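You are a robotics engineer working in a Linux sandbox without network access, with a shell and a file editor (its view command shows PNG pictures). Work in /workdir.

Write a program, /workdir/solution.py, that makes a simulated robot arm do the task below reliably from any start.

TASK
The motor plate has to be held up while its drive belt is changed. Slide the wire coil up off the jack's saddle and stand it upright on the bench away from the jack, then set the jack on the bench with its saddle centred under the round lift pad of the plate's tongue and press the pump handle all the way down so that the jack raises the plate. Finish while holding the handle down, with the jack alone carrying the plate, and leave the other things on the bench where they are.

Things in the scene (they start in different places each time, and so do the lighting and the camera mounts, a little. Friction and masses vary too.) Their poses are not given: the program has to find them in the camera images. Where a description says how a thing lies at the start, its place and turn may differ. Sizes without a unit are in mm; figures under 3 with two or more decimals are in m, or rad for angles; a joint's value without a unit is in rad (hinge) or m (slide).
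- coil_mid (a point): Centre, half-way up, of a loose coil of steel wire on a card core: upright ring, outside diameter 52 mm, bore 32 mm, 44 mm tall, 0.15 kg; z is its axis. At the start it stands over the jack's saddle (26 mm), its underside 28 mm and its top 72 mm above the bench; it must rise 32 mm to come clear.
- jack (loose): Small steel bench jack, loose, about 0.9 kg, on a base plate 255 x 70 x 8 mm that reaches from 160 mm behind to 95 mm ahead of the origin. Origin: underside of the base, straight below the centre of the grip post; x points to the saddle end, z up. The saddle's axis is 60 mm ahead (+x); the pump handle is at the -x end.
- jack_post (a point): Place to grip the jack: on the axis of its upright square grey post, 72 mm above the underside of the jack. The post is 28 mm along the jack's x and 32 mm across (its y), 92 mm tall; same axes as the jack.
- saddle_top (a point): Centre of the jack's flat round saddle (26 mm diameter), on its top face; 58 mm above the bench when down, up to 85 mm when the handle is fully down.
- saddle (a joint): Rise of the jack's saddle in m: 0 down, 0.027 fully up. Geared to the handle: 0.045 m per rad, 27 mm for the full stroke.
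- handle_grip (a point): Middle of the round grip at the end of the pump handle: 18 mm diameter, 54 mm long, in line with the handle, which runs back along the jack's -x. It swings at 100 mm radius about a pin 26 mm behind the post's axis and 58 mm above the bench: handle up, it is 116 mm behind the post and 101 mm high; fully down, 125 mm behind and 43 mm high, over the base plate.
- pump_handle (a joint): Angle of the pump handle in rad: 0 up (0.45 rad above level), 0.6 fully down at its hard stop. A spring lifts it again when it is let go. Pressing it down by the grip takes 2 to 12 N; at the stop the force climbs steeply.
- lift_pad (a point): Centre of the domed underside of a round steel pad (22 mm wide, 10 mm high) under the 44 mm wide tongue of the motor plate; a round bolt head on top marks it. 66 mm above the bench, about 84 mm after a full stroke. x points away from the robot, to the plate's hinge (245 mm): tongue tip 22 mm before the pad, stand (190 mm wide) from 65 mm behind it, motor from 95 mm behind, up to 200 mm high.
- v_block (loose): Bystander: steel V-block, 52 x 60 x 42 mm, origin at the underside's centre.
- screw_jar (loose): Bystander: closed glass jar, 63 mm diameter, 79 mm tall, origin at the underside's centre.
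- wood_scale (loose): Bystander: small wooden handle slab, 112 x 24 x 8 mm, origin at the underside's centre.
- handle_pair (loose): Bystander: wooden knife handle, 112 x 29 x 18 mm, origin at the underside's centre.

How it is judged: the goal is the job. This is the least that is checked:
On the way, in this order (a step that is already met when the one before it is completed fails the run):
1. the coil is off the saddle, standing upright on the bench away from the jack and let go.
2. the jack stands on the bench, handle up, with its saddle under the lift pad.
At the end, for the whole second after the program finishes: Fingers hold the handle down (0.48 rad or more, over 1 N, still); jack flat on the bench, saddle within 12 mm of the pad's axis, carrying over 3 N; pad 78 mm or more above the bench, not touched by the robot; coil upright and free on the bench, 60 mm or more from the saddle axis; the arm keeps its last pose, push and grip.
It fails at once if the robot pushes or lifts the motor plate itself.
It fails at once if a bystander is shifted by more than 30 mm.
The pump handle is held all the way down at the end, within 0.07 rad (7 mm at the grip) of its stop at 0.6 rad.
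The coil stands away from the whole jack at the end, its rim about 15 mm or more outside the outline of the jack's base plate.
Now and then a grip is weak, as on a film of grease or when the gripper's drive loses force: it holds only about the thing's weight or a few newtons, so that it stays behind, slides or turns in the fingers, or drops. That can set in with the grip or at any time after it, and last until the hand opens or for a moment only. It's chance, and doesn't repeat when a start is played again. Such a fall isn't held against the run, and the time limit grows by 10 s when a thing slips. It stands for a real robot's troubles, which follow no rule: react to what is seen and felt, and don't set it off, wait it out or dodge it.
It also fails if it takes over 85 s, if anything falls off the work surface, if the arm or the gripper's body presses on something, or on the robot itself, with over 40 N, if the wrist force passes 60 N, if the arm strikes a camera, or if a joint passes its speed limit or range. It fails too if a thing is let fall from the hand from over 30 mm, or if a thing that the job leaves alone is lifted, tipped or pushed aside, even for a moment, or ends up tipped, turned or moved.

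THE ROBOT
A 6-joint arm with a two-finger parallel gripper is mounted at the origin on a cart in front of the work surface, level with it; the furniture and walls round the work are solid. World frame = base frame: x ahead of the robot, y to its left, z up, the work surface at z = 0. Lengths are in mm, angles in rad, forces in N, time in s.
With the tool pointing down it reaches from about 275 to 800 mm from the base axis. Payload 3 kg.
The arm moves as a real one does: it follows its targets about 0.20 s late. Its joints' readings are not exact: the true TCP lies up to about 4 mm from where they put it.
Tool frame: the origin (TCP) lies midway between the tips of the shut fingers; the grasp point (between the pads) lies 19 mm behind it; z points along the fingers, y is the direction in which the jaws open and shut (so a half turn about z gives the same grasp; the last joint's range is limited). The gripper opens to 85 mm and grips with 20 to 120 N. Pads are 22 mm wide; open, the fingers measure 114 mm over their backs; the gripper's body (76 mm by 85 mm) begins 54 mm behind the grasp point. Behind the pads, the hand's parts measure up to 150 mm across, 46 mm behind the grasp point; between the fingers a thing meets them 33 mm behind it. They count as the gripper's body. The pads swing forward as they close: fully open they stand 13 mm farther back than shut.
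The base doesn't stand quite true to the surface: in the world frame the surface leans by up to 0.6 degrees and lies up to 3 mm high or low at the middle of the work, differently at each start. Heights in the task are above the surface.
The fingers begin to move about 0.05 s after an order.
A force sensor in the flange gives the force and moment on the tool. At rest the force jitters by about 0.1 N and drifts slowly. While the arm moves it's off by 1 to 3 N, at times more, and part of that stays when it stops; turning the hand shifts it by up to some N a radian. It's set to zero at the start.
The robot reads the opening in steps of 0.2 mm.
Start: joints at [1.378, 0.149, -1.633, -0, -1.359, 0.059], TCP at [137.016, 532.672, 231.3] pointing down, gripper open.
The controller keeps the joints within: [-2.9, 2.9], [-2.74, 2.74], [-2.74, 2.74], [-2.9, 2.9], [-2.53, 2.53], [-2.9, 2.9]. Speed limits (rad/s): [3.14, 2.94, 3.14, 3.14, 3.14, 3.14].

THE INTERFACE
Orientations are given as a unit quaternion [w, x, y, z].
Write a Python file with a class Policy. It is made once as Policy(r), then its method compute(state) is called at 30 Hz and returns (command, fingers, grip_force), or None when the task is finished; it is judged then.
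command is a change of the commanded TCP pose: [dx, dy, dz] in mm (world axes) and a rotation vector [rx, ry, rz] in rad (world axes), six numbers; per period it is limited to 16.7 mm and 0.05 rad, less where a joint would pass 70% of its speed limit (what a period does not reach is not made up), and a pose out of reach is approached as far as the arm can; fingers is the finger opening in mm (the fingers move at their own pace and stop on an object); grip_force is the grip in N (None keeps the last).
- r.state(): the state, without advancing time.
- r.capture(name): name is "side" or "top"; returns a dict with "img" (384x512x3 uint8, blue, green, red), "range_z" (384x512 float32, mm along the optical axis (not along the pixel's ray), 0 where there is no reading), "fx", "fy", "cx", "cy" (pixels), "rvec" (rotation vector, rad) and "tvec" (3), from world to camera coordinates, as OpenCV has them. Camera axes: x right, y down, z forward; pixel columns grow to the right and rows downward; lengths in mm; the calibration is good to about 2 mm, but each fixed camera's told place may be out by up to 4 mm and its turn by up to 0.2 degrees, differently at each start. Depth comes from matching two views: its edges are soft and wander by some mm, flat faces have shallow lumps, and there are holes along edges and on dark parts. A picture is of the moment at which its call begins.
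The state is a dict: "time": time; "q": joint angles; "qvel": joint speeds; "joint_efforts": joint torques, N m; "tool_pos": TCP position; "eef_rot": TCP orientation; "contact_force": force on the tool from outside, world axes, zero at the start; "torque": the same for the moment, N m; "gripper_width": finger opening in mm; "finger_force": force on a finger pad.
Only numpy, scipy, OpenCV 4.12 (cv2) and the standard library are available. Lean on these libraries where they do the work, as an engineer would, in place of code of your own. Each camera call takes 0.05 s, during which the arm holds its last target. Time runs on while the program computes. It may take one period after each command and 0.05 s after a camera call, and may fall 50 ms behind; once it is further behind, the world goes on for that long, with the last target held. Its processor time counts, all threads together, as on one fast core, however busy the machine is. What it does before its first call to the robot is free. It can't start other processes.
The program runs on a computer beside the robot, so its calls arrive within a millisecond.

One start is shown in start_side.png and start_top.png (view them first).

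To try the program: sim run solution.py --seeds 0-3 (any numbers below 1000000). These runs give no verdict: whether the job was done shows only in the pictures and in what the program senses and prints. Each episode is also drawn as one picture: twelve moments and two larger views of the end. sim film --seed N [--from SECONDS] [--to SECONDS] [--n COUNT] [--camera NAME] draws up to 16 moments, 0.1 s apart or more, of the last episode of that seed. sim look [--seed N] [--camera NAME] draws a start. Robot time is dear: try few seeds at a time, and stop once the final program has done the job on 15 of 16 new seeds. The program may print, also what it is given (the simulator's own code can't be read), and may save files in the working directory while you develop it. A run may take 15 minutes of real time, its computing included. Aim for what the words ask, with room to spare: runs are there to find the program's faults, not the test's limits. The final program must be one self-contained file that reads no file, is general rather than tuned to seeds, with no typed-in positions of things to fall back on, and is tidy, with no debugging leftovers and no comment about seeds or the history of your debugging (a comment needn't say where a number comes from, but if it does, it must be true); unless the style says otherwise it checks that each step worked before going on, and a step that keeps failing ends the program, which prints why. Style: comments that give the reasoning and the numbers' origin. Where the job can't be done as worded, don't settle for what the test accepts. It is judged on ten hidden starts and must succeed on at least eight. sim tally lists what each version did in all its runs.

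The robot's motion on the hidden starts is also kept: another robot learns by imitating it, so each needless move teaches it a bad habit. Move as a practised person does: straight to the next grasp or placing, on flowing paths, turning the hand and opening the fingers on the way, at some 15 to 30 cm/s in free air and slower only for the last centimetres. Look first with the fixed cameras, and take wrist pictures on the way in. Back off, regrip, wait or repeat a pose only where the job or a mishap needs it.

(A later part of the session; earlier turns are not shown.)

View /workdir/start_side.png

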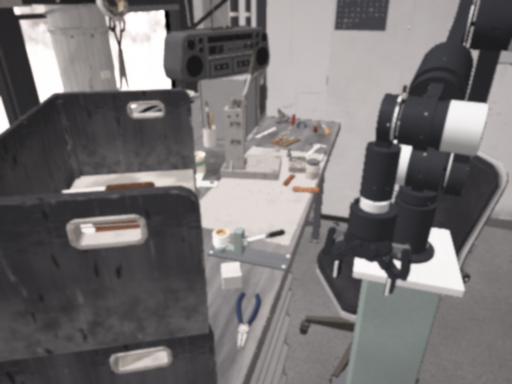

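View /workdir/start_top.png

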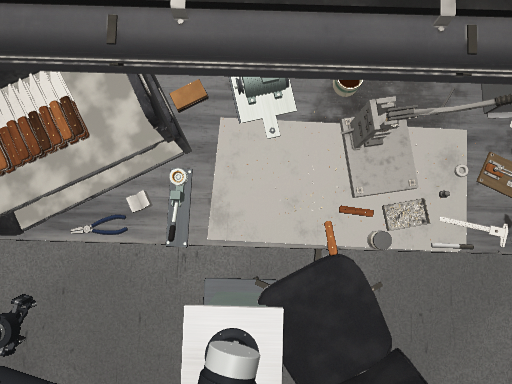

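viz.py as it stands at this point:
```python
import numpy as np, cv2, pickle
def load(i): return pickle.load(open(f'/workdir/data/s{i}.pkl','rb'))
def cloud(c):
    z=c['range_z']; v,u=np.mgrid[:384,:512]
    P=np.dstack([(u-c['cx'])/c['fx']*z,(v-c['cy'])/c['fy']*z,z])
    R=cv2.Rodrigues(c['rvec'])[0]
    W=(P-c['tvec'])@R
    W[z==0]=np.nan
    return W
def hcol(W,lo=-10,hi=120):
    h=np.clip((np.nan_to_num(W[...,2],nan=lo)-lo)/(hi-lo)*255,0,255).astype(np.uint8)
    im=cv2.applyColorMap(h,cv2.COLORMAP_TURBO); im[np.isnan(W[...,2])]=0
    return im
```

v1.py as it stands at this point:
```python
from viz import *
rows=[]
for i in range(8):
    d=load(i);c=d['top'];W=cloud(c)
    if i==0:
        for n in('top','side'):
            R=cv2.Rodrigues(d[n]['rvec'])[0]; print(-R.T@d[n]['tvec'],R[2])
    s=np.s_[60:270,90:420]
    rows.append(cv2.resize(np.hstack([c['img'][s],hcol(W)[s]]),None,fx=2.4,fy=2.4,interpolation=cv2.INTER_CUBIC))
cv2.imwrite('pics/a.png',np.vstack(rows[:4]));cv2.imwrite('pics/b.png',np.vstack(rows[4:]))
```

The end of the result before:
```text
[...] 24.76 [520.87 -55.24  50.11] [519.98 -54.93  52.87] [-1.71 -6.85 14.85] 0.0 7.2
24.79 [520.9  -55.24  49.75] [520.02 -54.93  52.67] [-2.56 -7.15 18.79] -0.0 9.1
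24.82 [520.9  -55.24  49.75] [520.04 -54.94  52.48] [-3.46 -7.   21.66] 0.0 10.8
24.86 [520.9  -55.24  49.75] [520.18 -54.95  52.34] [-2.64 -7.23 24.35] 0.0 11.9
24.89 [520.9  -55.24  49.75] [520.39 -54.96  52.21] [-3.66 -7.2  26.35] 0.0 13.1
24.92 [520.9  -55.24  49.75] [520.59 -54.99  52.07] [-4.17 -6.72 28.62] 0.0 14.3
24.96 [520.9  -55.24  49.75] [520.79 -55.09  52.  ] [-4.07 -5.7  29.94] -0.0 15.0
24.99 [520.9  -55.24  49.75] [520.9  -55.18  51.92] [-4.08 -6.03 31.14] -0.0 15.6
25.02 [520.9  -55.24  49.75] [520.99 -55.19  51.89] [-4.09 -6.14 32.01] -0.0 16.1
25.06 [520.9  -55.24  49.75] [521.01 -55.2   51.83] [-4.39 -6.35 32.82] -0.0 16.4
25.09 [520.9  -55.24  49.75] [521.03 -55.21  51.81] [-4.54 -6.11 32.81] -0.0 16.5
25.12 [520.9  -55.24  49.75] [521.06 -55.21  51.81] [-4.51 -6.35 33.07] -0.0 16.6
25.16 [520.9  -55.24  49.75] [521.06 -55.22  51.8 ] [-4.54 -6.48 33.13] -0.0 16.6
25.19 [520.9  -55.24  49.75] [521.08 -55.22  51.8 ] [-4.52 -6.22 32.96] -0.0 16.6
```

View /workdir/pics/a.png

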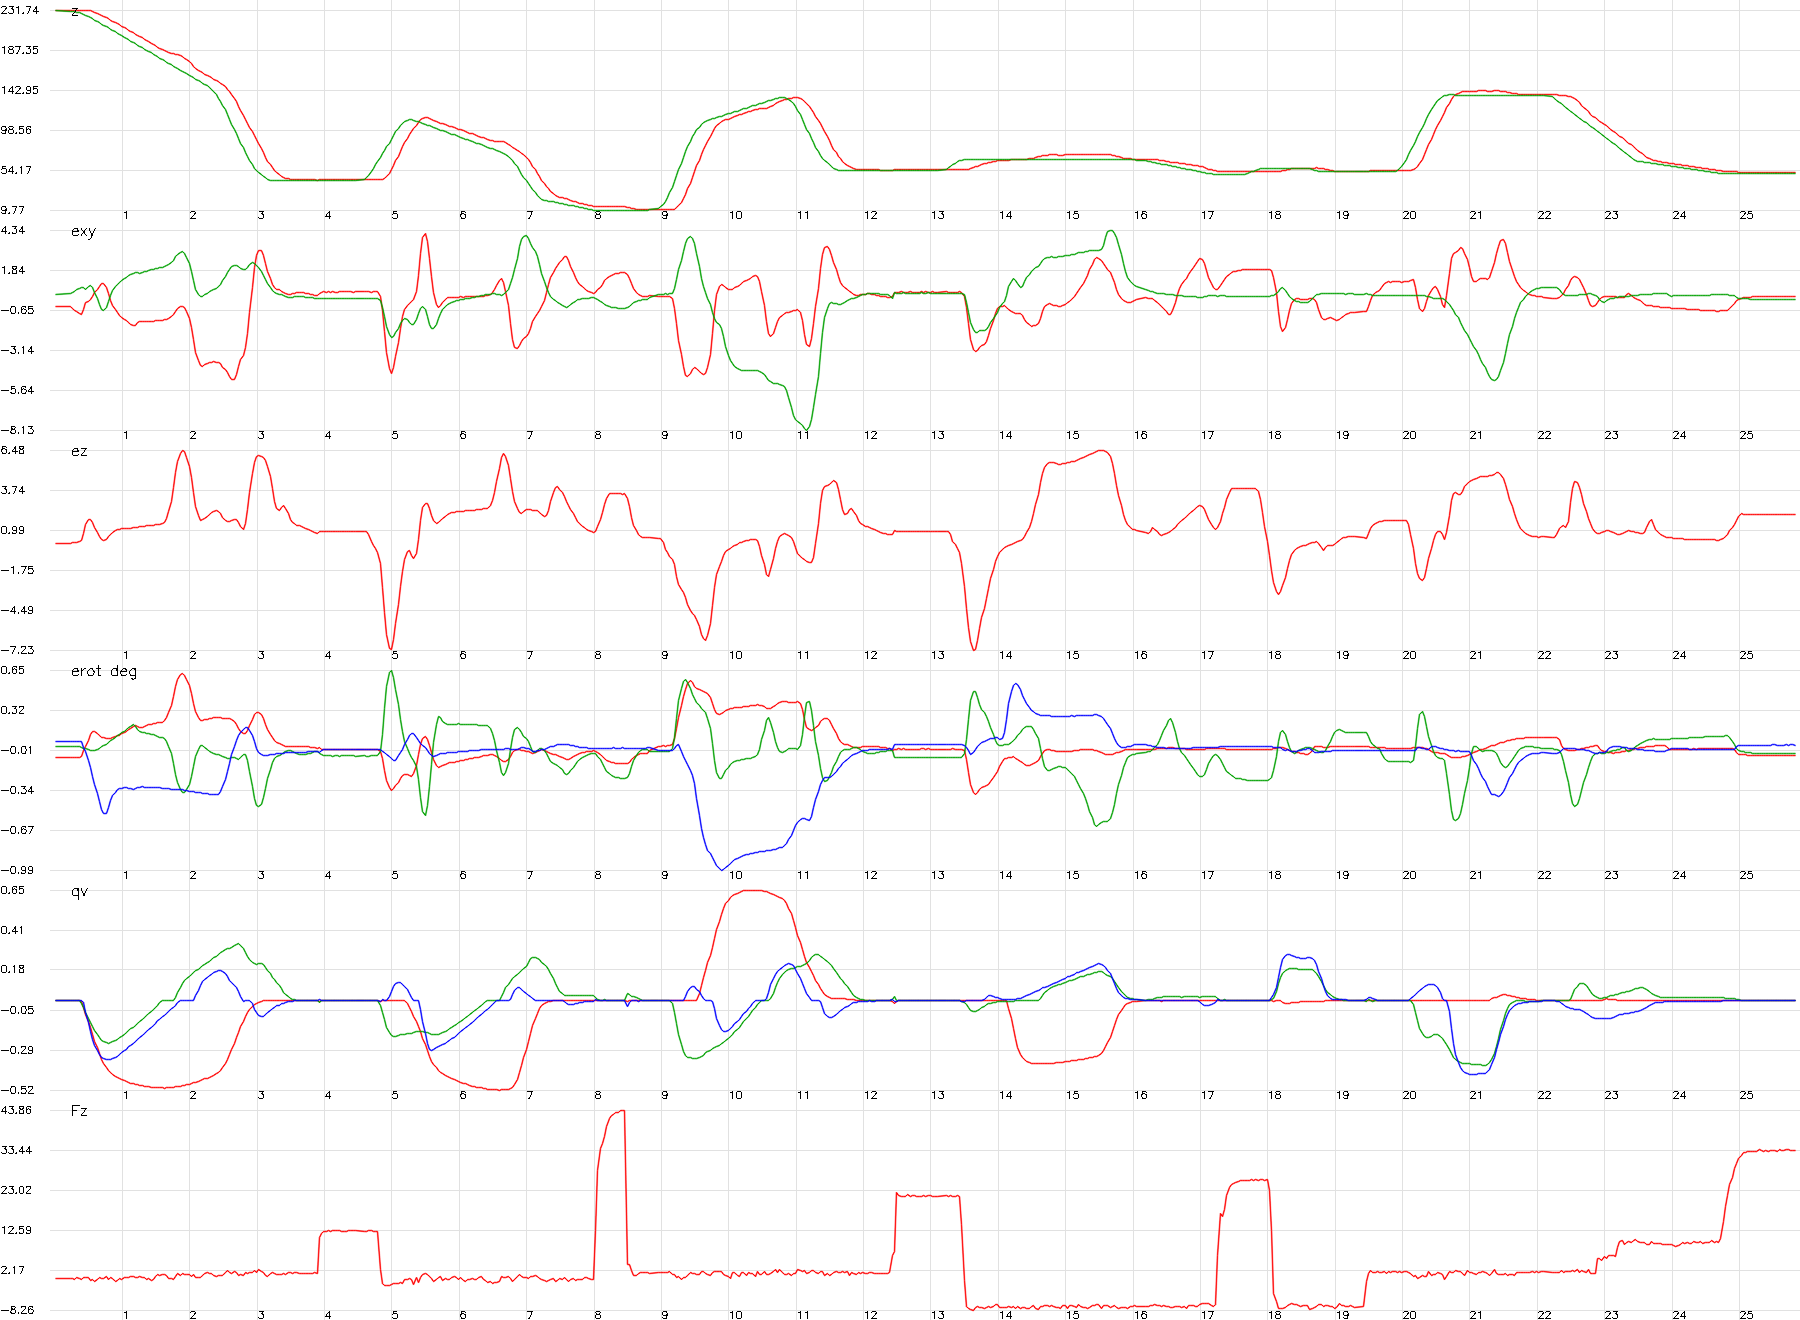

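```bash
cd /workdir; cat > solution.py <<'E'
"""Take the coil off the jack, seat the jack under the motor plate's pad, and pump.

Things are found in the top camera: roughly by their relief in the depth picture, then to about
a millimetre in the colour picture, where rays are cut with the heights given in the task (the
depth itself is off by up to 10 mm).  The camera's own place is uncertain by some mm, so the jack
is looked at again in the fingers and moved by the saddle-to-pad vector, in which that error cancels.

A thing's pose is (x, y, yaw).  A hand pose is (x, y, z, yaw, tilt) of the grasp point; the jaws
close across the yaw direction and a positive tilt leans the wrist back against it.
Units are mm, rad, N and s.  Sizes of parts are the task's unless a comment says otherwise.
"""
import cv2
import numpy as np
from scipy import ndimage
from scipy.spatial.transform import Rotation

DT = 1 / 30
TIP = 19.0            # from the grasp point to the fingertips
SADDLE = (60.0, 0.0)  # in the jack's frame
COIL_SEAT = 28.0      # the coil's underside when it is on the jack
TONGUE_TOP = 84.0     # measured in the depth picture

# Leaning the hand back by 10 degrees takes the wrist 50 mm away from the furniture ahead and
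# leaves the saddle in sight of the top camera while the jack is held.
TILT = 0.17
CRUISE = 145.0        # grasp point in transit: the fingertips clear the raised handle (110) by 16
COIL_GRIP = 33.0      # above the coil's underside: the fingertips stay 14 off the bench
POST_GRIP = 74.0      # leaves the palm 15 above the post, twice the possible height error
JACK_CARRY = 12.0     # low, so that a slipping jack only settles on the bench
JACK_SKIM = 3.0       # the gap from saddle to pad is 8; brushing the bench is the lesser harm
CENTRED = 5.0         # saddle-to-pad error that is still left as it is (the limit is 12)

FAST, NEAR, SLOW = 280.0, 160.0, 60.0
CREEP = 11.0          # hard contact builds some 12 N per mm, and the arm reacts 0.2 s late
TRIES = 4


class Failed(Exception):
    """A step that cannot be done, or keeps failing."""


# ---------------------------------------------------------------------------------- geometry

def turn(yaw):
    c, s = np.cos(yaw), np.sin(yaw)
    return np.array([[c, -s], [s, c]])


def place(pose, xy):
    """World position of points given in a thing's own frame."""
    return np.asarray(xy, float) @ turn(pose[2]).T + pose[:2]


def within(pose, xy):
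    """Position of world points in a thing's own frame."""
    return (np.asarray(xy, float) - pose[:2]) @ turn(pose[2])


def at_height(xy, z):
    xy = np.asarray(xy, float)
    return np.concatenate([xy, np.broadcast_to(z, xy.shape[:-1])[..., None]], -1)


def lattice(xs, ys):
    return np.stack(np.meshgrid(xs, ys, indexing="ij"), -1)


def off_base(jack, xy):
    """Distance of world points from the outline of the jack's base plate (0 inside it)."""
    outside = abs(within(jack, xy) - (-32.5, 0)) - (127.5, 35)
    return np.linalg.norm(np.maximum(outside, 0), axis=-1)


def attitude(hand):
    return Rotation.from_euler("ZYX", [hand[3], -hand[4], np.pi])


def tcp(hand):
    return hand[:3] + attitude(hand).apply([0, 0, TIP])


def raised(hand, dz):
    return hand + [0, 0, dz, 0, 0]


def at_level(hand, z):
    return raised(hand, z - hand[2])


def box(x0, x1, half_width, *levels):
    return np.array([(x, y, z) for x in (x0, x1) for y in (-half_width, half_width) for z in levels], float)


def disc(x, y, radius, *levels):
    a = np.linspace(0, 2 * np.pi, 20, endpoint=False)
    return np.vstack([at_height(np.c_[x + radius * np.cos(a), y + radius * np.sin(a)], z) for z in levels])


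def on_handle(radius, above, angle=0.0):
    """Point in the jack's frame, `radius` out from the handle's pin and `above` its axis."""
    c, s = np.cos(0.45 - angle), np.sin(0.45 - angle)
    return np.array([-26 - radius * c + above * s, 0, 58 + radius * s + above * c])


def handle_piece(start, end, thickness):
    return np.array([on_handle(r, a) + (0, b, 0) for r in (start, end) for a, b, _ in disc(0, 0, thickness / 2, 0)])


# ------------------------------------------------------------------------------------ seeing

CELL = 4.0
GRID = lattice(np.arange(240, 840, CELL), np.arange(-440, 480, CELL))  # the bench within reach

# The jack as convex parts with grey levels, drawn in this order.  Bolts, pedestal, rod and the
# greys were read off the top camera's pictures.  Grey 0 marks something that hides the jack.
JACK_BASE = ([(box(-160, 95, 35, 8), 85), (box(14, 50, 12, 22), 160), (disc(*SADDLE, 20, 28), 160)]
             + [(disc(x, y, 5, 10), 200) for x in (-150, 85) for y in (-27, 27)])
JACK_TOP = [(disc(*SADDLE, 13, 58), 195), (handle_piece(0, 65, 11), 195), (handle_piece(76, 125, 17), 30),
            (box(-14, 14, 16, 8, 92), 60), (box(-14, 14, 16, 92), 160)]
WITH_COIL = [(disc(*SADDLE, 26, COIL_SEAT, 72), 200), (disc(*SADDLE, 19, 72), 120), (disc(*SADDLE, 15, 72), 165)]
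WITH_FINGERS = [(box(-24, 16, 50, 50, 120), 0)]


class View:
    """One picture of the top camera, with each pixel's height above the bench."""

    def __init__(self, shot):
        self.bgr = shot["img"]
        self.grey = cv2.cvtColor(self.bgr, cv2.COLOR_BGR2GRAY).astype(np.float32)
        self.orange = self.bgr[..., 2].astype(np.float32) - self.bgr[..., 0]
        self.rot = cv2.Rodrigues(np.asarray(shot["rvec"], float))[0]
        self.eye = -self.rot.T @ np.asarray(shot["tvec"], float)
        self.focal = np.array([shot["fx"], shot["fy"]])
        self.centre = np.array([shot["cx"], shot["cy"]])

        depth = shot["range_z"]
        nearest = ndimage.distance_transform_edt(depth == 0, return_distances=False, return_indices=True)
        depth = cv2.medianBlur(depth[tuple(nearest)], 3)
        pixels = lattice(np.arange(depth.shape[1]), np.arange(depth.shape[0])).swapaxes(0, 1)
        self.cloud = self.eye + self.ray(pixels) * depth[..., None]

        # The bench is the plane through most of the points near z = 0 within the arm's reach.
        p = self.cloud[::3, ::3].reshape(-1, 3)
        p = p[(p[:, 0] > 275) & (np.hypot(p[:, 0], p[:, 1]) < 850) & (abs(p[:, 2]) < 25)]
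        design, plane = at_height(p[:, :2], 1.0), np.array([0, 0, np.median(p[:, 2])])
        for band in (10, 6, 5, 4):
            inliers = abs(design @ plane - p[:, 2]) < band
            plane = np.linalg.lstsq(design[inliers], p[inliers, 2], rcond=None)[0]
        self.slope = plane[:2]
        self.height = (self.cloud @ np.append(-self.slope, 1) - plane[2]).astype(np.float32)

    def pixel(self, points):
        p = (points - self.eye) @ self.rot.T
        return p[..., :2] / p[..., 2:] * self.focal + self.centre

    def ray(self, pixels):
        return at_height((pixels - self.centre) / self.focal, 1.0) @ self.rot

    def cast(self, points, level):
        """Where the rays through world points cross the height `level`."""
        ray = points - self.eye
        return (self.eye + ray * ((level - self.eye[2]) / ray[..., 2:]))[..., :2]

    def sample(self, image, xy, level):
        """`image` as seen at a lattice of world points at the height `level`."""
        uv = self.pixel(at_height(xy, level)).astype(np.float32)
        return cv2.remap(image, uv, None, cv2.INTER_LINEAR, borderMode=cv2.BORDER_REPLICATE)

    def above(self, height):
        """Pixels that show something higher than `height`, grown to cover its soft edges."""
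        return cv2.dilate((self.height > height).astype(np.uint8), np.ones((5, 5)))

    def height_at(self, xy, level, half_size):
        span = np.linspace(-half_size, half_size, 9)
        return float(np.median(self.sample(self.height, lattice(span, span) + xy, level)))


def jack_relief(x, y):
    """Heights of the jack seen from above, and the region in which to compare them."""
    h = np.where((abs(y) < 35) & (x > -160) & (x < 95), 8.0, 0)
    h = np.where((abs(y) < 9) & (x > -140) & (x < -14), 67 + (-26 - x) * np.tan(0.45), h)
    h = np.where((abs(y) < 12) & (x > 0) & (x < 50), 40, h)
    h = np.where(np.hypot(x - SADDLE[0], y) < 22, 60, h)  # a compromise for with and without coil
    h = np.where((abs(x) < 15) & (abs(y) < 17), 92, h)
    return h, (abs(y) < 45) & (x > -150) & (x < 100)


def tongue_relief(x, y):
    """Likewise for the tongue and the plate, whose edge is seen 45 behind the pad."""
    h = np.where((abs(y) < 22) & (x > -22) | (x > 45), TONGUE_TOP, 0)
    return h, (abs(y) < 75) & (x > -45) & (x < 85)


def find_relief(view, relief, radius):
    """Rough pose (5 mm, 3 degrees) of a thing that heads away from the robot."""
    n = int(radius / CELL)
    seen = np.clip(view.sample(view.height, GRID, 80), 0, 120)
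    seen = cv2.copyMakeBorder(seen, n, n, n, n, cv2.BORDER_CONSTANT, value=0)
    patch = lattice(*[np.arange(-n, n + 1) * CELL] * 2)

    def match(yaw):
        h, mask = relief(*np.moveaxis(patch @ turn(yaw), -1, 0))
        cost = cv2.matchTemplate(seen, h.astype(np.float32), cv2.TM_SQDIFF, mask=mask.astype(np.float32))
        return cost.min() / mask.sum(), *GRID.reshape(-1, 2)[cost.argmin()], yaw

    best = min(map(match, np.radians(np.arange(-80, 81, 10))))
    best = min(best, *map(match, best[3] + np.radians([-5, -2.5, 2.5, 5])))
    return np.array(best[1:])


def find_ring(view, image, near, level, radii, search):
    """Centre and correlation of the best bright ring in `image` within `search` of a point."""
    n = radii[1] + 6
    r = np.hypot(*np.mgrid[-n:n + 1, -n:n + 1])
    ring = cv2.GaussianBlur(((r >= radii[0]) & (r <= radii[1])).astype(np.float32), (0, 0), 1.5)
    patch = lattice(*[np.arange(-n - search, n + search + 1.0)] * 2) + near
    match = cv2.matchTemplate(view.sample(image, patch, level), ring, cv2.TM_CCOEFF_NORMED)
    peak = np.maximum(match - match.max() + 0.12, 0)
    labels = ndimage.label(peak)[0]
    return near - search + ndimage.center_of_mass(peak, labels, labels.flat[match.argmax()]), match.max()


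def find_bolt(view, near, level):
    """The bolt head over the pad, which shows as a dark ring 18 across; None if it is not there."""
    centre, score = find_ring(view, -view.grey, near, level + 3, (3, 9), 14)
    return centre if score > 0.75 else None


def find_core(view, near, underside, search=14):
    """Axis of an upright coil, from the orange rim of its card core; None if it is not there."""
    centre, score = find_ring(view, view.orange, near, underside + 43, (15, 19), search)
    return centre if score > 0.65 else None


def fit_jack(view, guess, extras=()):
    """Align a drawing of the jack with the picture; None if they don't agree.

    Picture and drawing are compared on a level patch in the jack's frame, so that the warp found
    is the correction of the pose.  What lies outside the jack or behind the arm is left out.
    """
    level, step, fine, corner = 50.0, 1.5, 3, np.array([-185.0, -60.0])
    patch = lattice(np.arange(corner[0], 120, step), np.arange(corner[1], 60, step)).swapaxes(0, 1)
    size, arm, pose = patch.shape[1::-1], view.above(130), np.array(guess, float)
    for blur in (4.0, 2.5, 1.5):
        canvas = np.zeros((size[1] * fine, size[0] * fine), np.uint8)
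        for points, grey in [*JACK_BASE, *JACK_TOP, *extras]:
            outline = within(pose, view.cast(at_height(place(pose, points[:, :2]), points[:, 2]), level))
            cells = ((outline - corner) / step + 0.5) * fine - 0.5
            cv2.fillConvexPoly(canvas, cv2.convexHull(np.round(cells * 16).astype(np.int32)), grey, shift=4)
        world = place(pose, patch)
        mask = cv2.erode((canvas[1::fine, 1::fine] > 0).astype(np.uint8), np.ones((3, 3)))
        mask &= view.sample(arm, world, level) == 0
        canvas[canvas == 0] = JACK_BASE[0][1]
        drawing = cv2.resize(canvas, size, interpolation=cv2.INTER_AREA).astype(np.float32)
        photo = view.sample(view.grey, world, level)
        drawing, photo = (cv2.GaussianBlur(a, (0, 0), blur / step) for a in (drawing, photo))
        try:
            score, warp = cv2.findTransformECC(photo, drawing, np.eye(2, 3, dtype=np.float32),
                                               cv2.MOTION_EUCLIDEAN, (3, 20, 1e-4), mask, 1)
        except cv2.error:
            return None
        warp = cv2.invertAffineTransform(warp)
        origin = corner + step * (warp @ np.append(-corner / step, 1))
        pose = np.append(place(pose, origin), pose[2] + np.arctan2(warp[1, 0], warp[0, 0]))
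    return pose if score > 0.7 else None


# ---------------------------------------------------------------------------------- planning

class Surroundings:
    """How much room there is sideways, for each cell of the bench and each 10 mm of height."""

    def __init__(self, view, leave_out):
        # The lamp overhead (from 700 up) is above the wrist; its edge leaves false points lower down.
        seen = view.above(600) == 0
        cells = np.round((view.cloud[seen][:, :2] - GRID[0, 0]) / CELL).astype(int)
        inside = ((cells >= 0) & (cells < GRID.shape[:2])).all(1)
        top = np.full(GRID.shape[:2], -99, np.float32)
        np.maximum.at(top, tuple(cells[inside].T), view.height[seen][inside])
        top = cv2.medianBlur(cv2.morphologyEx(top, cv2.MORPH_CLOSE, np.ones((3, 3))), 3)
        # Thin wooden things drown in the depth's lumps but stand out by colour.
        tint = cv2.medianBlur(view.sample(view.orange, GRID, 8), 5)
        unfit = (abs(top) > 10) | (tint > np.median(tint) + 40)
        gone = np.linalg.norm(GRID - leave_out, axis=-1) < 36
        layers = [unfit] + [top > z for z in range(10, 600, 10)]
        self.table = CELL * np.array([cv2.distanceTransform((gone | ~taken).astype(np.uint8), cv2.DIST_L2, 5)
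                                      for taken in layers])

    def room(self, points):
        """Level distance to whatever reaches up to each point; at z = 0, to anything but bare bench."""
        cells = (points[..., :2] - GRID[0, 0]) / CELL
        index = [points[..., 2] // 10, cells[..., 0], cells[..., 1]]
        return ndimage.map_coordinates(self.table, index, order=0, mode="nearest")

    def hand_room(self, hand):
        """Room round the open hand and the wrist.

        The wrist's motor, measured with the side camera, is a drum of 38 radius, 300 behind the
        grasp point, that sticks out 125 to the arm's left.
        """
        outline = np.vstack([box(-11, 11, 57, -6), box(-11, 11, 42, -6), box(-18, 18, 75, 46),
                             disc(0, 0, 43, 54, 160), [[0, 0, 300]]])
        points = hand[:3] + attitude(hand).apply(outline * (1, 1, -1))
        wrist = points[-1]
        drum = lattice([-38, 38], np.linspace(-20, 125, 8)).reshape(-1, 2)
        drum = at_height(place((*wrist[:2], np.arctan2(wrist[1], wrist[0])), drum), wrist[2] - 38)
        return self.room(np.vstack([points, drum])).min()


def plan_coil_grasp(around, xy, z):
    """The coil is round: of the grasps with 30 mm of room, or the most there is, take the plainest."""
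    azimuth = np.arctan2(xy[1], xy[0])
    options = [np.array([*xy, z, azimuth + swing, tilt])
               for swing in np.linspace(-1.2, 1.2, 17) for tilt in (TILT, 1.5 * TILT, 2 * TILT)]
    return max(options, key=lambda h: min(around.hand_room(h), 30) - 8 * abs(h[3] - azimuth) - 30 * h[4])


def jack_route(jack, pad):
    """Poses of the jack on its way under the pad: start, begin of the slow part, gate, seat.

    At the gate, 55 from the pad, the saddle is still clear of the tongue and must be low.  The way
    in from there keeps within 45 degrees of the tongue's line, which holds the post off the tongue.
    """
    start = within(pad, place(jack, SADDLE))
    bearing = np.clip(np.arctan2(-start[1], -start[0]), -np.pi / 4, np.pi / 4)
    gate = turn(bearing) @ (-min(55, np.linalg.norm(start)), 0)
    share = min(0.6, 45 / (np.linalg.norm(start - gate) + 1e-6))
    stations = [(gate + share * (start - gate), pad[2] + share * (jack[2] - pad[2]) / 2),
                (gate, pad[2]), ((0, 0), pad[2])]
    return [jack] + [np.append(place(pad, xy) - turn(yaw) @ SADDLE, yaw) for xy, yaw in stations]


def off_route(route, xy):
    """Distance of world points from the ground that the jack's base sweeps."""
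    poses = np.vstack([np.linspace(a, b, 8) for a, b in zip(route, route[1:])])
    return np.min([off_base(pose, xy) for pose in poses], axis=0)


def plan_coil_spot(around, route, coil):
    """The nearest bare spot with room for the open hand, well off the jack's way."""
    xy = GRID[::2, ::2].reshape(-1, 2)
    radius, azimuth = np.hypot(*xy.T), np.arctan2(xy[:, 1], xy[:, 0])
    spare = np.min([around.room(at_height(xy, 0)) - 60,     # fingers' backs
                    around.room(at_height(xy, 70)) - 85,    # knuckles
                    around.room(at_height(xy, 280)) - 130,  # wrist motor
                    off_route(route, xy) - 26 - 30,         # the coil's radius and twice the gap asked for
                    radius - 340, 720 - radius], axis=0)
    # With the arm (whose bulk is on its left) to the right of the jack, the camera sees all of the jack.
    hides_jack = azimuth > np.arctan2(route[0][1], route[0][0]) - 0.35
    cost = np.linalg.norm(xy - coil, axis=1) + 20 * np.maximum(15 - spare, 0) + 300 * hides_jack
    best = cost.argmin()
    if spare[best] < -10:
        raise Failed("there is no free spot for the coil")
    return xy[best]


def glide(start, legs, accel=750.0):
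    """Hand poses, one per period, along legs of (end pose, speed, radius of the corner at its end)."""
    scale = np.array([1, 1, 1, 200, 300])  # mm of path that one radian counts for
    ends = [np.asarray(end, float) * scale for end, _, _ in legs]
    path, limit = [start * scale], [0.0]
    for i, (_, speed, radius) in enumerate(legs):
        corner, onward = ends[i], ends[min(i + 1, len(legs) - 1)]
        back, ahead = path[-1] - corner, onward - corner
        enter = corner + back * min(1.0, radius / (np.linalg.norm(back) + 1e-9))
        leave = corner + ahead * min(0.6, radius / (np.linalg.norm(ahead) + 1e-9))
        count = int(np.linalg.norm(enter - path[-1])) + 3
        u = np.linspace(0, 1, 25)[1:, None]
        path += [*np.linspace(path[-1], enter, count + 1)[1:],
                 *((1 - u) ** 2 * enter + 2 * u * (1 - u) * corner + u ** 2 * leave)]
        limit += [*[speed] * count, *np.linspace(speed, legs[min(i + 1, len(legs) - 1)][1], len(u))]
    distinct = np.append(True, np.linalg.norm(np.diff(path, axis=0), axis=1) > 1e-6)
    path, limit = np.array(path)[distinct], np.array(limit)[distinct]
    if len(path) < 3:
        return np.array([legs[-1][0]])

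    # Fastest timing from rest to rest that keeps the acceleration, along and across, within `accel`.
    steps = np.diff(path, axis=0)
    ds = np.linalg.norm(steps, axis=1)
    bend = np.linalg.norm(np.diff(steps / ds[:, None], axis=0), axis=1) * 2 / (ds[1:] + ds[:-1])
    v2 = np.r_[0, np.minimum(limit[1:-1] ** 2, accel / (bend + 1e-9)), 0]
    gain = 2 * accel * np.append(0, np.cumsum(ds))
    v2 = np.minimum(np.minimum.accumulate(v2 - gain) + gain, np.minimum.accumulate((v2 + gain)[::-1])[::-1] - gain)
    v = np.sqrt(np.maximum(v2, 1e-6))
    times = np.append(0, np.cumsum(2 * ds / (v[1:] + v[:-1])))
    ticks = DT * np.arange(1, np.ceil(times[-1] / DT) + 1)
    return np.stack([np.interp(ticks, times, column) for column in (path / scale).T], 1)


# ------------------------------------------------------------------------------------ acting

class Policy:
    """The job is a generator that yields the next commanded hand pose once per period."""

    def __init__(self, r):
        self.robot = r
        self.state = r.state()
        self.pose = self.measured()
        self.opening, self.grip = 85.0, 30.0
        self.pushes = []
        self.job = self.run()

    def compute(self, state):
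        self.state = state
        self.pushes = self.pushes[-7:] + [state["contact_force"][2]]
        try:
            target = next(self.job, None)
        except Failed as reason:
            print("Stopped:", reason)
            return None
        if target is None:
            return None
        change = np.r_[tcp(target) - tcp(self.pose), (attitude(target) * attitude(self.pose).inv()).as_rotvec()]
        self.pose = target
        return change, self.opening, self.grip

    # -- senses

    def measured(self):
        rotation = Rotation.from_quat(self.state["eef_rot"], scalar_first=True)
        yaw, pitch, _ = rotation.as_euler("ZYX")
        return np.r_[self.state["tool_pos"] - rotation.apply([0, 0, TIP]), yaw, -pitch]

    def push(self):
        """Upward force on the hand.  Its zero shifts as the hand turns, so only changes count."""
        return self.pushes[-1]

    def steady_push(self):
        return np.median(self.pushes)

    def holds(self, width):
        return abs(self.state["gripper_width"] - width) < 4

    def look(self):
        return View(self.robot.capture("top"))

    def bench(self, xy):
        """Height of the bench: 0 amid the work, give or take 3, and leaning as the camera saw it."""
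        return (np.asarray(xy[:2]) - self.middle) @ self.slope

    def note(self, text):
        print(f"{self.state['time']:5.1f} s  {text}")

    # -- elementary moves

    def wait(self, done, timeout):
        for _ in range(round(timeout / DT)):
            if done():
                return
            yield self.pose

    def move(self, *legs, until=lambda: False):
        """Follow the legs; returns False if `until` broke the move off."""
        for pose in glide(self.pose, legs):
            if until():
                return False
            yield pose
        return True

    def arrive(self, tolerance):
        yield from self.wait(lambda: np.linalg.norm((self.measured() - self.pose)[:3]) < tolerance, 0.6)

    def reach(self, grasp, opening):
        """Arc over everything loose on the bench and come straight down on a grasp."""
        self.opening = opening
        over = at_level(grasp, CRUISE + 10)
        legs = [(over, FAST, 45), (raised(grasp, 15), NEAR, 5), (grasp, SLOW, 0)]
        if self.pose[2] < CRUISE - 10:
            legs.insert(0, (at_level(self.pose, CRUISE), FAST, min(50, CRUISE - 30 - self.pose[2])))
        yield from self.move(*legs)
        yield from self.arrive(4)

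    def close(self, force):
        """Shut the fingers and wait until they have stopped."""
        self.opening, self.grip = 0.0, force
        widths = []
        while len(widths) < 6 or (widths[-3] - widths[-1] > 0.5 and len(widths) < 40):
            yield self.pose
            widths.append(self.state["gripper_width"])

    def release(self, opening):
        """Open the fingers and take back the lead of the target, which would press on the bench."""
        self.opening = opening
        yield at_level(self.pose, self.measured()[2] + 0.5)
        yield self.pose

    def creep_down(self, felt, depth):
        """Sink until `felt`; returns False if it is not felt within `depth`."""
        for _ in range(round(depth / (CREEP * DT))):
            if felt():
                return True
            yield raised(self.pose, -CREEP * DT)
        return False

    def stand_back(self):
        """After a mishap: rise and swing to the right, out of the camera's view of the work."""
        self.opening = max(self.opening, min(85.0, self.state["gripper_width"] + 20))
        azimuth = min(np.arctan2(p[1], p[0]) for p in (self.pose, self.pad)) - 0.35
        azimuth = np.clip(azimuth, -0.6, 0.0)
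        aside = np.array([*turn(azimuth) @ (380, 0), CRUISE + 30, azimuth, TILT])
        yield from self.move((at_level(self.pose, max(self.pose[2], CRUISE + 10)), NEAR, 25), (aside, FAST, 0))
        yield from self.arrive(10)
        return self.look()

    # -- the job

    def run(self):
        view = self.look()
        self.pad = find_relief(view, tongue_relief, 115)
        bolt = find_bolt(view, self.pad[:2], TONGUE_TOP)
        if bolt is None:
            raise Failed("the bolt head over the lift pad was not found")
        self.pad[:2] = bolt
        self.tongue_down = view.height_at(bolt, TONGUE_TOP, 12)
        self.jack = self.search_jack(view, WITH_COIL)
        self.slope, self.middle = view.slope, (self.jack[:2] + bolt) / 2

        yield from self.clear_coil(view)
        for _ in range(TRIES):
            if (yield from self.seat_jack()) and (yield from self.pump()):
                return
        raise Failed("the jack could not be seated and pumped")

    def search_jack(self, view, *alternatives):
        guess = find_relief(view, jack_relief, 160)
        for extras in alternatives:
            jack = fit_jack(view, guess, extras)
            if jack is not None:
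                return jack
        raise Failed("the jack was not found")

    def tongue_over(self, jack):
        """The tongue as a part that hides the jack."""
        corners = place(self.pad, box(-25, 70, 25, 0)[:, :2])
        return [(at_height(within(jack, corners), TONGUE_TOP), 0)]

    def clear_coil(self, view):
        """Get the coil to stand on the bench off the jack's way, from wherever it is."""
        for _ in range(TRIES):
            coil, underside = self.search_coil(view)
            route = jack_route(self.jack, self.pad)
            if underside == 0 and off_route(route, coil) > 26 + 25:
                self.coil = coil
                return
            around = Surroundings(view, coil)
            self.coil = plan_coil_spot(around, route, coil)
            if (yield from self.shift_coil(around, coil, underside)):
                # The fingers may have nudged the jack; it is in full view while they open.
                jack = fit_jack(self.look(), self.jack)
                if jack is not None:
                    self.jack = jack
                    return
            view = yield from self.stand_back()
            self.jack = self.search_jack(view, [], WITH_COIL)
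        raise Failed("the coil could not be stood on the bench")

    def search_coil(self, view):
        """The upright coil's axis and the height of its underside."""
        coil = find_core(view, place(self.jack, SADDLE), COIL_SEAT, 6)
        if coil is not None and view.height_at(coil, 72, 14) < 85:
            return coil, COIL_SEAT
        coil = find_core(view, self.middle, 0, 330)
        if coil is None:
            raise Failed("the coil is not seen standing anywhere")
        if off_base(self.jack, coil) > 26:
            return coil, 0.0
        underside = max(view.height_at(coil, 60, 14) - 40, 4.0)
        return find_core(view, coil, underside), underside

    def shift_coil(self, around, coil, underside):
        """Pick the coil up and stand it on its spot; returns False if the fingers lose it."""
        grasp = plan_coil_grasp(around, coil, self.bench(coil) + underside + COIL_GRIP)
        yield from self.reach(grasp, 85.0)
        yield from self.close(30.0)
        if not self.holds(52):
            self.note("the fingers did not close on the coil")
            return False

        # Rising 72 where 32 would do clears the post and the tongue, and clears the saddle even
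        # if the coil has slid to the very fingertips.  Then sink on the way, if nothing stands there.
        down = np.array([*self.coil, self.bench(self.coil) + COIL_GRIP, grasp[3] / 2, grasp[4]])
        top, over = at_level(grasp, COIL_GRIP + 100), raised(down, 45)
        line = np.linspace(top[:3], over[:3], 30)[8:] - (0, 0, COIL_GRIP + 10)
        if around.room(line).min() < 50:
            over = at_level(down, top[2] + 15)
        free = self.steady_push

        def stopped():
            nonlocal free
            if callable(free) and np.linalg.norm((self.pose - down)[:2]) < 30:
                free = self.steady_push()
            return not self.holds(52) or (not callable(free) and self.push() > free + 3.5)

        if (yield from self.move((top, NEAR, 18), (over, FAST, 35), (raised(down, 20), NEAR, 5),
                                 (raised(down, 2), 45, 0), until=stopped)):
            yield from self.creep_down(stopped, 12)
        stands = self.holds(52) and self.measured()[2] < down[2] + 35
        if not stands:
            self.note("the coil slipped out of the fingers")
        yield from self.release(72.0)
        return stands

    def seat_jack(self):
        """Stand the jack under the pad and leave the shut fingers over its handle; returns success."""
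        grasp = np.array([*self.jack[:2], self.bench(self.jack) + POST_GRIP, self.jack[2], TILT])
        if np.linalg.norm((grasp - self.measured())[:2]) < 14 and self.pose[2] < grasp[2] + 25:
            yield from self.move((grasp, SLOW, 0))  # the post is still between the fingers
            yield from self.arrive(2)
        else:
            yield from self.reach(grasp, 72.0)
        unloaded = self.steady_push()
        yield from self.close(80.0)

        # Closing has centred the jack in the fingers, so it is measured anew.
        view = self.look()
        held = fit_jack(view, self.jack, WITH_FINGERS + self.tongue_over(self.jack))
        if find_core(view, self.coil, 0) is None and view.height_at(self.coil, 44, 14) < 100:
            self.note("the coil does not stand where it was put")
            yield from self.release(60.0)
            yield from self.clear_coil((yield from self.stand_back()))
            return False
        if held is None or not self.holds(32):
            self.note("the post was not gripped")
            return (yield from self.find_jack_again(self.jack))
        hand = self.measured()
        self.hand_offset = hand[:2] - held[:2]

        if not (yield from self.carry_jack(held, hand, unloaded)):
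            self.note("the jack slipped in the fingers")
            now = self.measured()
            return (yield from self.find_jack_again(np.append(now[:2] - self.hand_offset, now[3])))

        # Let go, hop over the post and the rod to the grip, and shut the fingers on the way.
        self.jack = jack_route(held, self.pad)[-1]
        yield from self.release(54.0)
        ready = raised(self.pressing(0.0), 14)
        clear = at_level(self.pose + 0.25 * (ready - self.pose), ready[2] + 4)
        for pose in glide(self.pose, [(clear, NEAR, 35), (ready, NEAR, 0)]):
            if self.measured()[2] > ready[2] - 20:
                self.opening, self.grip = 0.0, 40.0
            yield pose
        self.opening, self.grip = 0.0, 40.0
        seen = fit_jack(self.look(), self.jack, self.tongue_over(self.jack))
        if seen is None:
            self.note("the jack is not seen under the tongue")
            return (yield from self.find_jack_again(self.jack))
        self.jack = seen
        error = np.linalg.norm(place(seen, SADDLE) - self.pad[:2])
        self.note(f"the saddle is {error:.1f} mm from the pad's axis")
        return error < CENTRED

    def carry_jack(self, held, hand, unloaded):
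        """Carry the gripped jack under the pad and set it down; returns False if it slips."""
        route = jack_route(held, self.pad)
        grip = within(held, hand[:2])
        datum = hand[2] - self.bench(hand)

        def holding(jack, lift):
            # The offset between camera and arm is fixed in the world: it doesn't turn with the jack.
            xy = jack[:2] + self.hand_offset
            return np.array([*xy, datum + self.bench(xy) + lift, hand[3] + jack[2] - held[2], TILT])

        def lift():
            now = self.measured()
            return now[2] - self.bench(now) - datum

        def resting():
            return self.push() > unloaded - 4  # about half of the jack's 9 N is off the fingers

        # At speed the joints' friction puts the hand up to 6 mm off its height, hence the slow way in.
        seat = holding(route[3], JACK_SKIM)
        legs = [(holding(route[0], JACK_CARRY + 4), 80, 12), (holding(route[1], JACK_CARRY - 4), 200, 25),
                (holding(route[2], JACK_SKIM), 80, 20), (seat, SLOW, 0)]
        if np.linalg.norm(route[0][:2] - route[3][:2]) < 60:
            legs = [(holding(route[0], JACK_SKIM), 30, 2), (seat, 40, 0)]
        floor, dragging = -np.inf, 0
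        for pose in glide(self.pose, legs):
            to_go = np.linalg.norm((pose - seat)[:2])
            dragging = dragging + 1 if resting() and lift() > 6 else 0
            if dragging > 2 or not self.holds(32):
                return False
            if resting() and 0.5 < to_go < 110 and self.pose[2] - pose[2] > -0.1:
                floor = self.measured()[2] + 1.5  # it brushes the bench early: go no lower
            if 20 < to_go < 30:
                yield from self.wait(lambda: lift() < 6 or floor > -np.inf, 0.5)
            yield at_level(pose, max(pose[2], floor))
        return (yield from self.creep_down(resting, 12)) and self.holds(32)

    def find_jack_again(self, guess):
        """Let the jack go and find it, from here if it is still in the fingers' reach; returns False."""
        yield self.measured()
        yield from self.release(64.0)
        yield from self.wait(lambda: self.holds(64) and abs(self.state["qvel"]).max() < 0.02, 0.8)
        jack = fit_jack(self.look(), guess, WITH_FINGERS + self.tongue_over(guess))
        if jack is None or np.linalg.norm(jack[:2] - guess[:2]) > 12:
            view = yield from self.stand_back()
            jack = self.search_jack(view, self.tongue_over(guess), [])
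        self.jack = jack
        return False

    def pressing(self, angle):
        """Hand pose with the shut fingertips on the handle's grip at this handle angle.

        The hand leans more than the handle ever dips, so it is always the tips' rear edge that
        touches.  That edge follows the arc of one point of the grip, so it doesn't drag the jack.
        """
        point = on_handle(104, 9, angle)
        xy = place(self.jack, point[:2]) + self.hand_offset
        hand = np.array([*xy, self.bench(xy) + point[2], self.jack[2], TILT])
        hand[:3] -= attitude(hand).apply([-11, 0, TIP])
        return hand

    def pump(self):
        """Press the handle to its stop and hold it; returns whether the plate is seen raised."""
        yield from self.wait(lambda: self.state["gripper_width"] < 12, 0.5)
        free = self.steady_push()

        def at_stop():
            return self.push() > free + 15  # pumping takes 12 N at most

        # The hand's height over the bench is known to 7 mm, so the stop is felt for from 0.52 rad on.
        angle = 0.52
        yield from self.move(*[(self.pressing(a), 80, 4) for a in np.linspace(0, angle, 7)[:-1]],
                             (self.pressing(angle), 45, 0), until=at_stop)
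        while not at_stop() and angle < 0.72:
            angle += 1.2 * CREEP * DT / 104
            yield self.pressing(angle)
        stopped = at_stop()

        # Drop the target's lead, then trim the push to 19 N: firmly on the stop, far from the limits.
        yield at_level(self.pose, self.measured()[2] - 0.8)
        for _ in range(14):
            yield raised(self.pose, np.clip(0.005 * (self.push() - free - 19), -0.1, 0.1))

        view = self.look()
        rise = view.height_at(self.pad[:2], TONGUE_TOP + 18, 12) - self.tongue_down
        push = self.steady_push() - free
        self.note(f"the handle is held with {push:.0f} N and the plate has risen {rise:.0f} mm")
        if stopped and push > 12 and rise > 12:
            return True

        # Let the handle up the way it went down, so that the plate is lowered gently.
        yield from self.move(*[(self.pressing(a), SLOW, 4) for a in (0.45, 0.3, 0.15, 0)],
                             (raised(self.pressing(0), 15), SLOW, 0))
        self.jack = self.search_jack((yield from self.stand_back()), self.tongue_over(self.jack))
        return False
E
cat > t2.py <<'E'
from solution import *
from viz import load
import time,pickle
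np.set_printoptions(suppress=True,precision=2)
ims=[]
for i in range(8):
    t=time.time();v=View(load(i)['top']);t1=time.time()
    p=find_relief(v,tongue_relief,115);p[:2]=find_bolt(v,p[:2],84)
    j=fit_jack(v,find_relief(v,jack_relief,160),WITH_COIL);c=find_core(v,place(j,SADDLE),28,6);t2=time.time()
    A=Surroundings(v,c);R=jack_route(j,p);s=plan_coil_spot(A,R,c);g=plan_coil_grasp(A,c,61)
    print(i,p,j,c-place(j,SADDLE),s,g,A.hand_room(g),np.array([t1-t,t2-t1,time.time()-t2]),find_core(v,np.array([550,50.]),28,330))
    im=v.sample(v.bgr,GRID,0).copy();im[A.table[0]==0]//=2;im[A.table[0]==0,2]+=80;im[A.table[20]==0,0]=255;im[off_route(R,GRID)==0,1]+=50
    im[np.linalg.norm(GRID-s,axis=-1)<26]=(0,255,255)
    ims.append(cv2.resize(im[::-1,::-1],None,fx=2,fy=2))
cv2.imwrite('pics/a.png',np.vstack([np.hstack(ims[:4]),np.hstack(ims[4:])]))
L,S=pickle.load(open('logs/c492f2.pkl','rb'));T=[View(c) for n,s,c in S if n=='top']
class P: pad=np.array([703.08,-74.39,-.1])
j=fit_jack(T[2],[493,184.5,-.09]);print(j, fit_jack(T[3],j,WITH_FINGERS))
j=jack_route(j,P.pad)[-1]
for k in(5,6,7):
    f=fit_jack(T[k],j,Policy.tongue_over(P,j)+(WITH_FINGERS if k==5 else []));print(j,f,T[k].height_at(P.pad[:2],84,12),find_core(T[k],np.array([480,-204.]),0))
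E
python3 t2.py
```

View /workdir/pics/a.png

```text
0 [703.12 -74.34  -0.04] [493.06 184.58  -0.09] [-0.91 -1.33] [ 432. -152.] [551.91 177.97  61.     0.16   0.17] 31.1876 [0.07 0.29 0.12] [551.97 177.95]
1 [639.16 -87.78   0.17] [457.34 148.75  -0.31] [-1.1  -0.98] [ 568. -208.] [513.28 129.18  61.    -0.05   0.17] 31.9628 [0.04 0.27 0.09] [513.2  129.13]
2 [650.97 -78.99  -0.04] [480.69 170.55  -0.55] [-1.55 -1.65] [ 528. -184.] [530.17 137.35  61.    -0.05   0.17] 32.0 [0.04 0.3  0.1 ] [530.11 137.31]
3 [656.72 -98.99   0.13] [445.23 140.54  -0.48] [-1.15 -1.25] [ 520. -224.] [497.23 111.46  61.    -0.08   0.17] 32.787598 [0.03 0.27 0.09] [497.13 111.39]
4 [ 661.55 -123.62   -0.09] [474.98 143.93  -0.48] [-0.51 -0.66] [ 496. -216.] [527.66 115.49  61.    -0.23   0.17] 36.0 [0.04 0.28 0.09] [527.69 115.5 ]
5 [630.65 -60.22   0.09] [444.47 140.95  -0.56] [-1.32 -0.57] [ 528. -176.] [493.83 108.27  61.    -0.23   0.17] 36.787598 [0.04 0.27 0.09] [493.88 108.23]
6 [689.26 -62.29   0.04] [545.92 108.71  -0.35] [-0.9  -0.67] [ 600. -176.] [601.48  87.72  61.     0.14   0.26] 29.5752 [0.06 0.28 0.08] [601.52  87.79]
7 [592.44 -10.4    0.  ] [457.01 179.07  -0.02] [-0.85 -1.02] [ 520. -120.] [516.15 177.02  61.     0.18   0.17] 34.3752 [0.04 0.29 0.1 ] [516.15 177.01]
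[491.78 183.46  -0.1 ] [492.61 185.81  -0.1 ]
[643.38 -68.4   -0.1 ] [643.96 -67.82  -0.09] 88.24041748046875 [ 478.48 -205.46]
[643.38 -68.4   -0.1 ] [641.73 -68.49  -0.1 ] 87.23848724365234 [ 478.5  -205.47]
[643.38 -68.4   -0.1 ] [642.79 -68.65  -0.1 ] 101.54487609863281 [ 478.49 -205.48]
/workdir/solution.py:286: RuntimeWarning: overflow encountered in multiply
  self.table = CELL * np.array([cv2.distanceTransform((gone | ~taken).astype(np.uint8), cv2.DIST_L2, 5)
```

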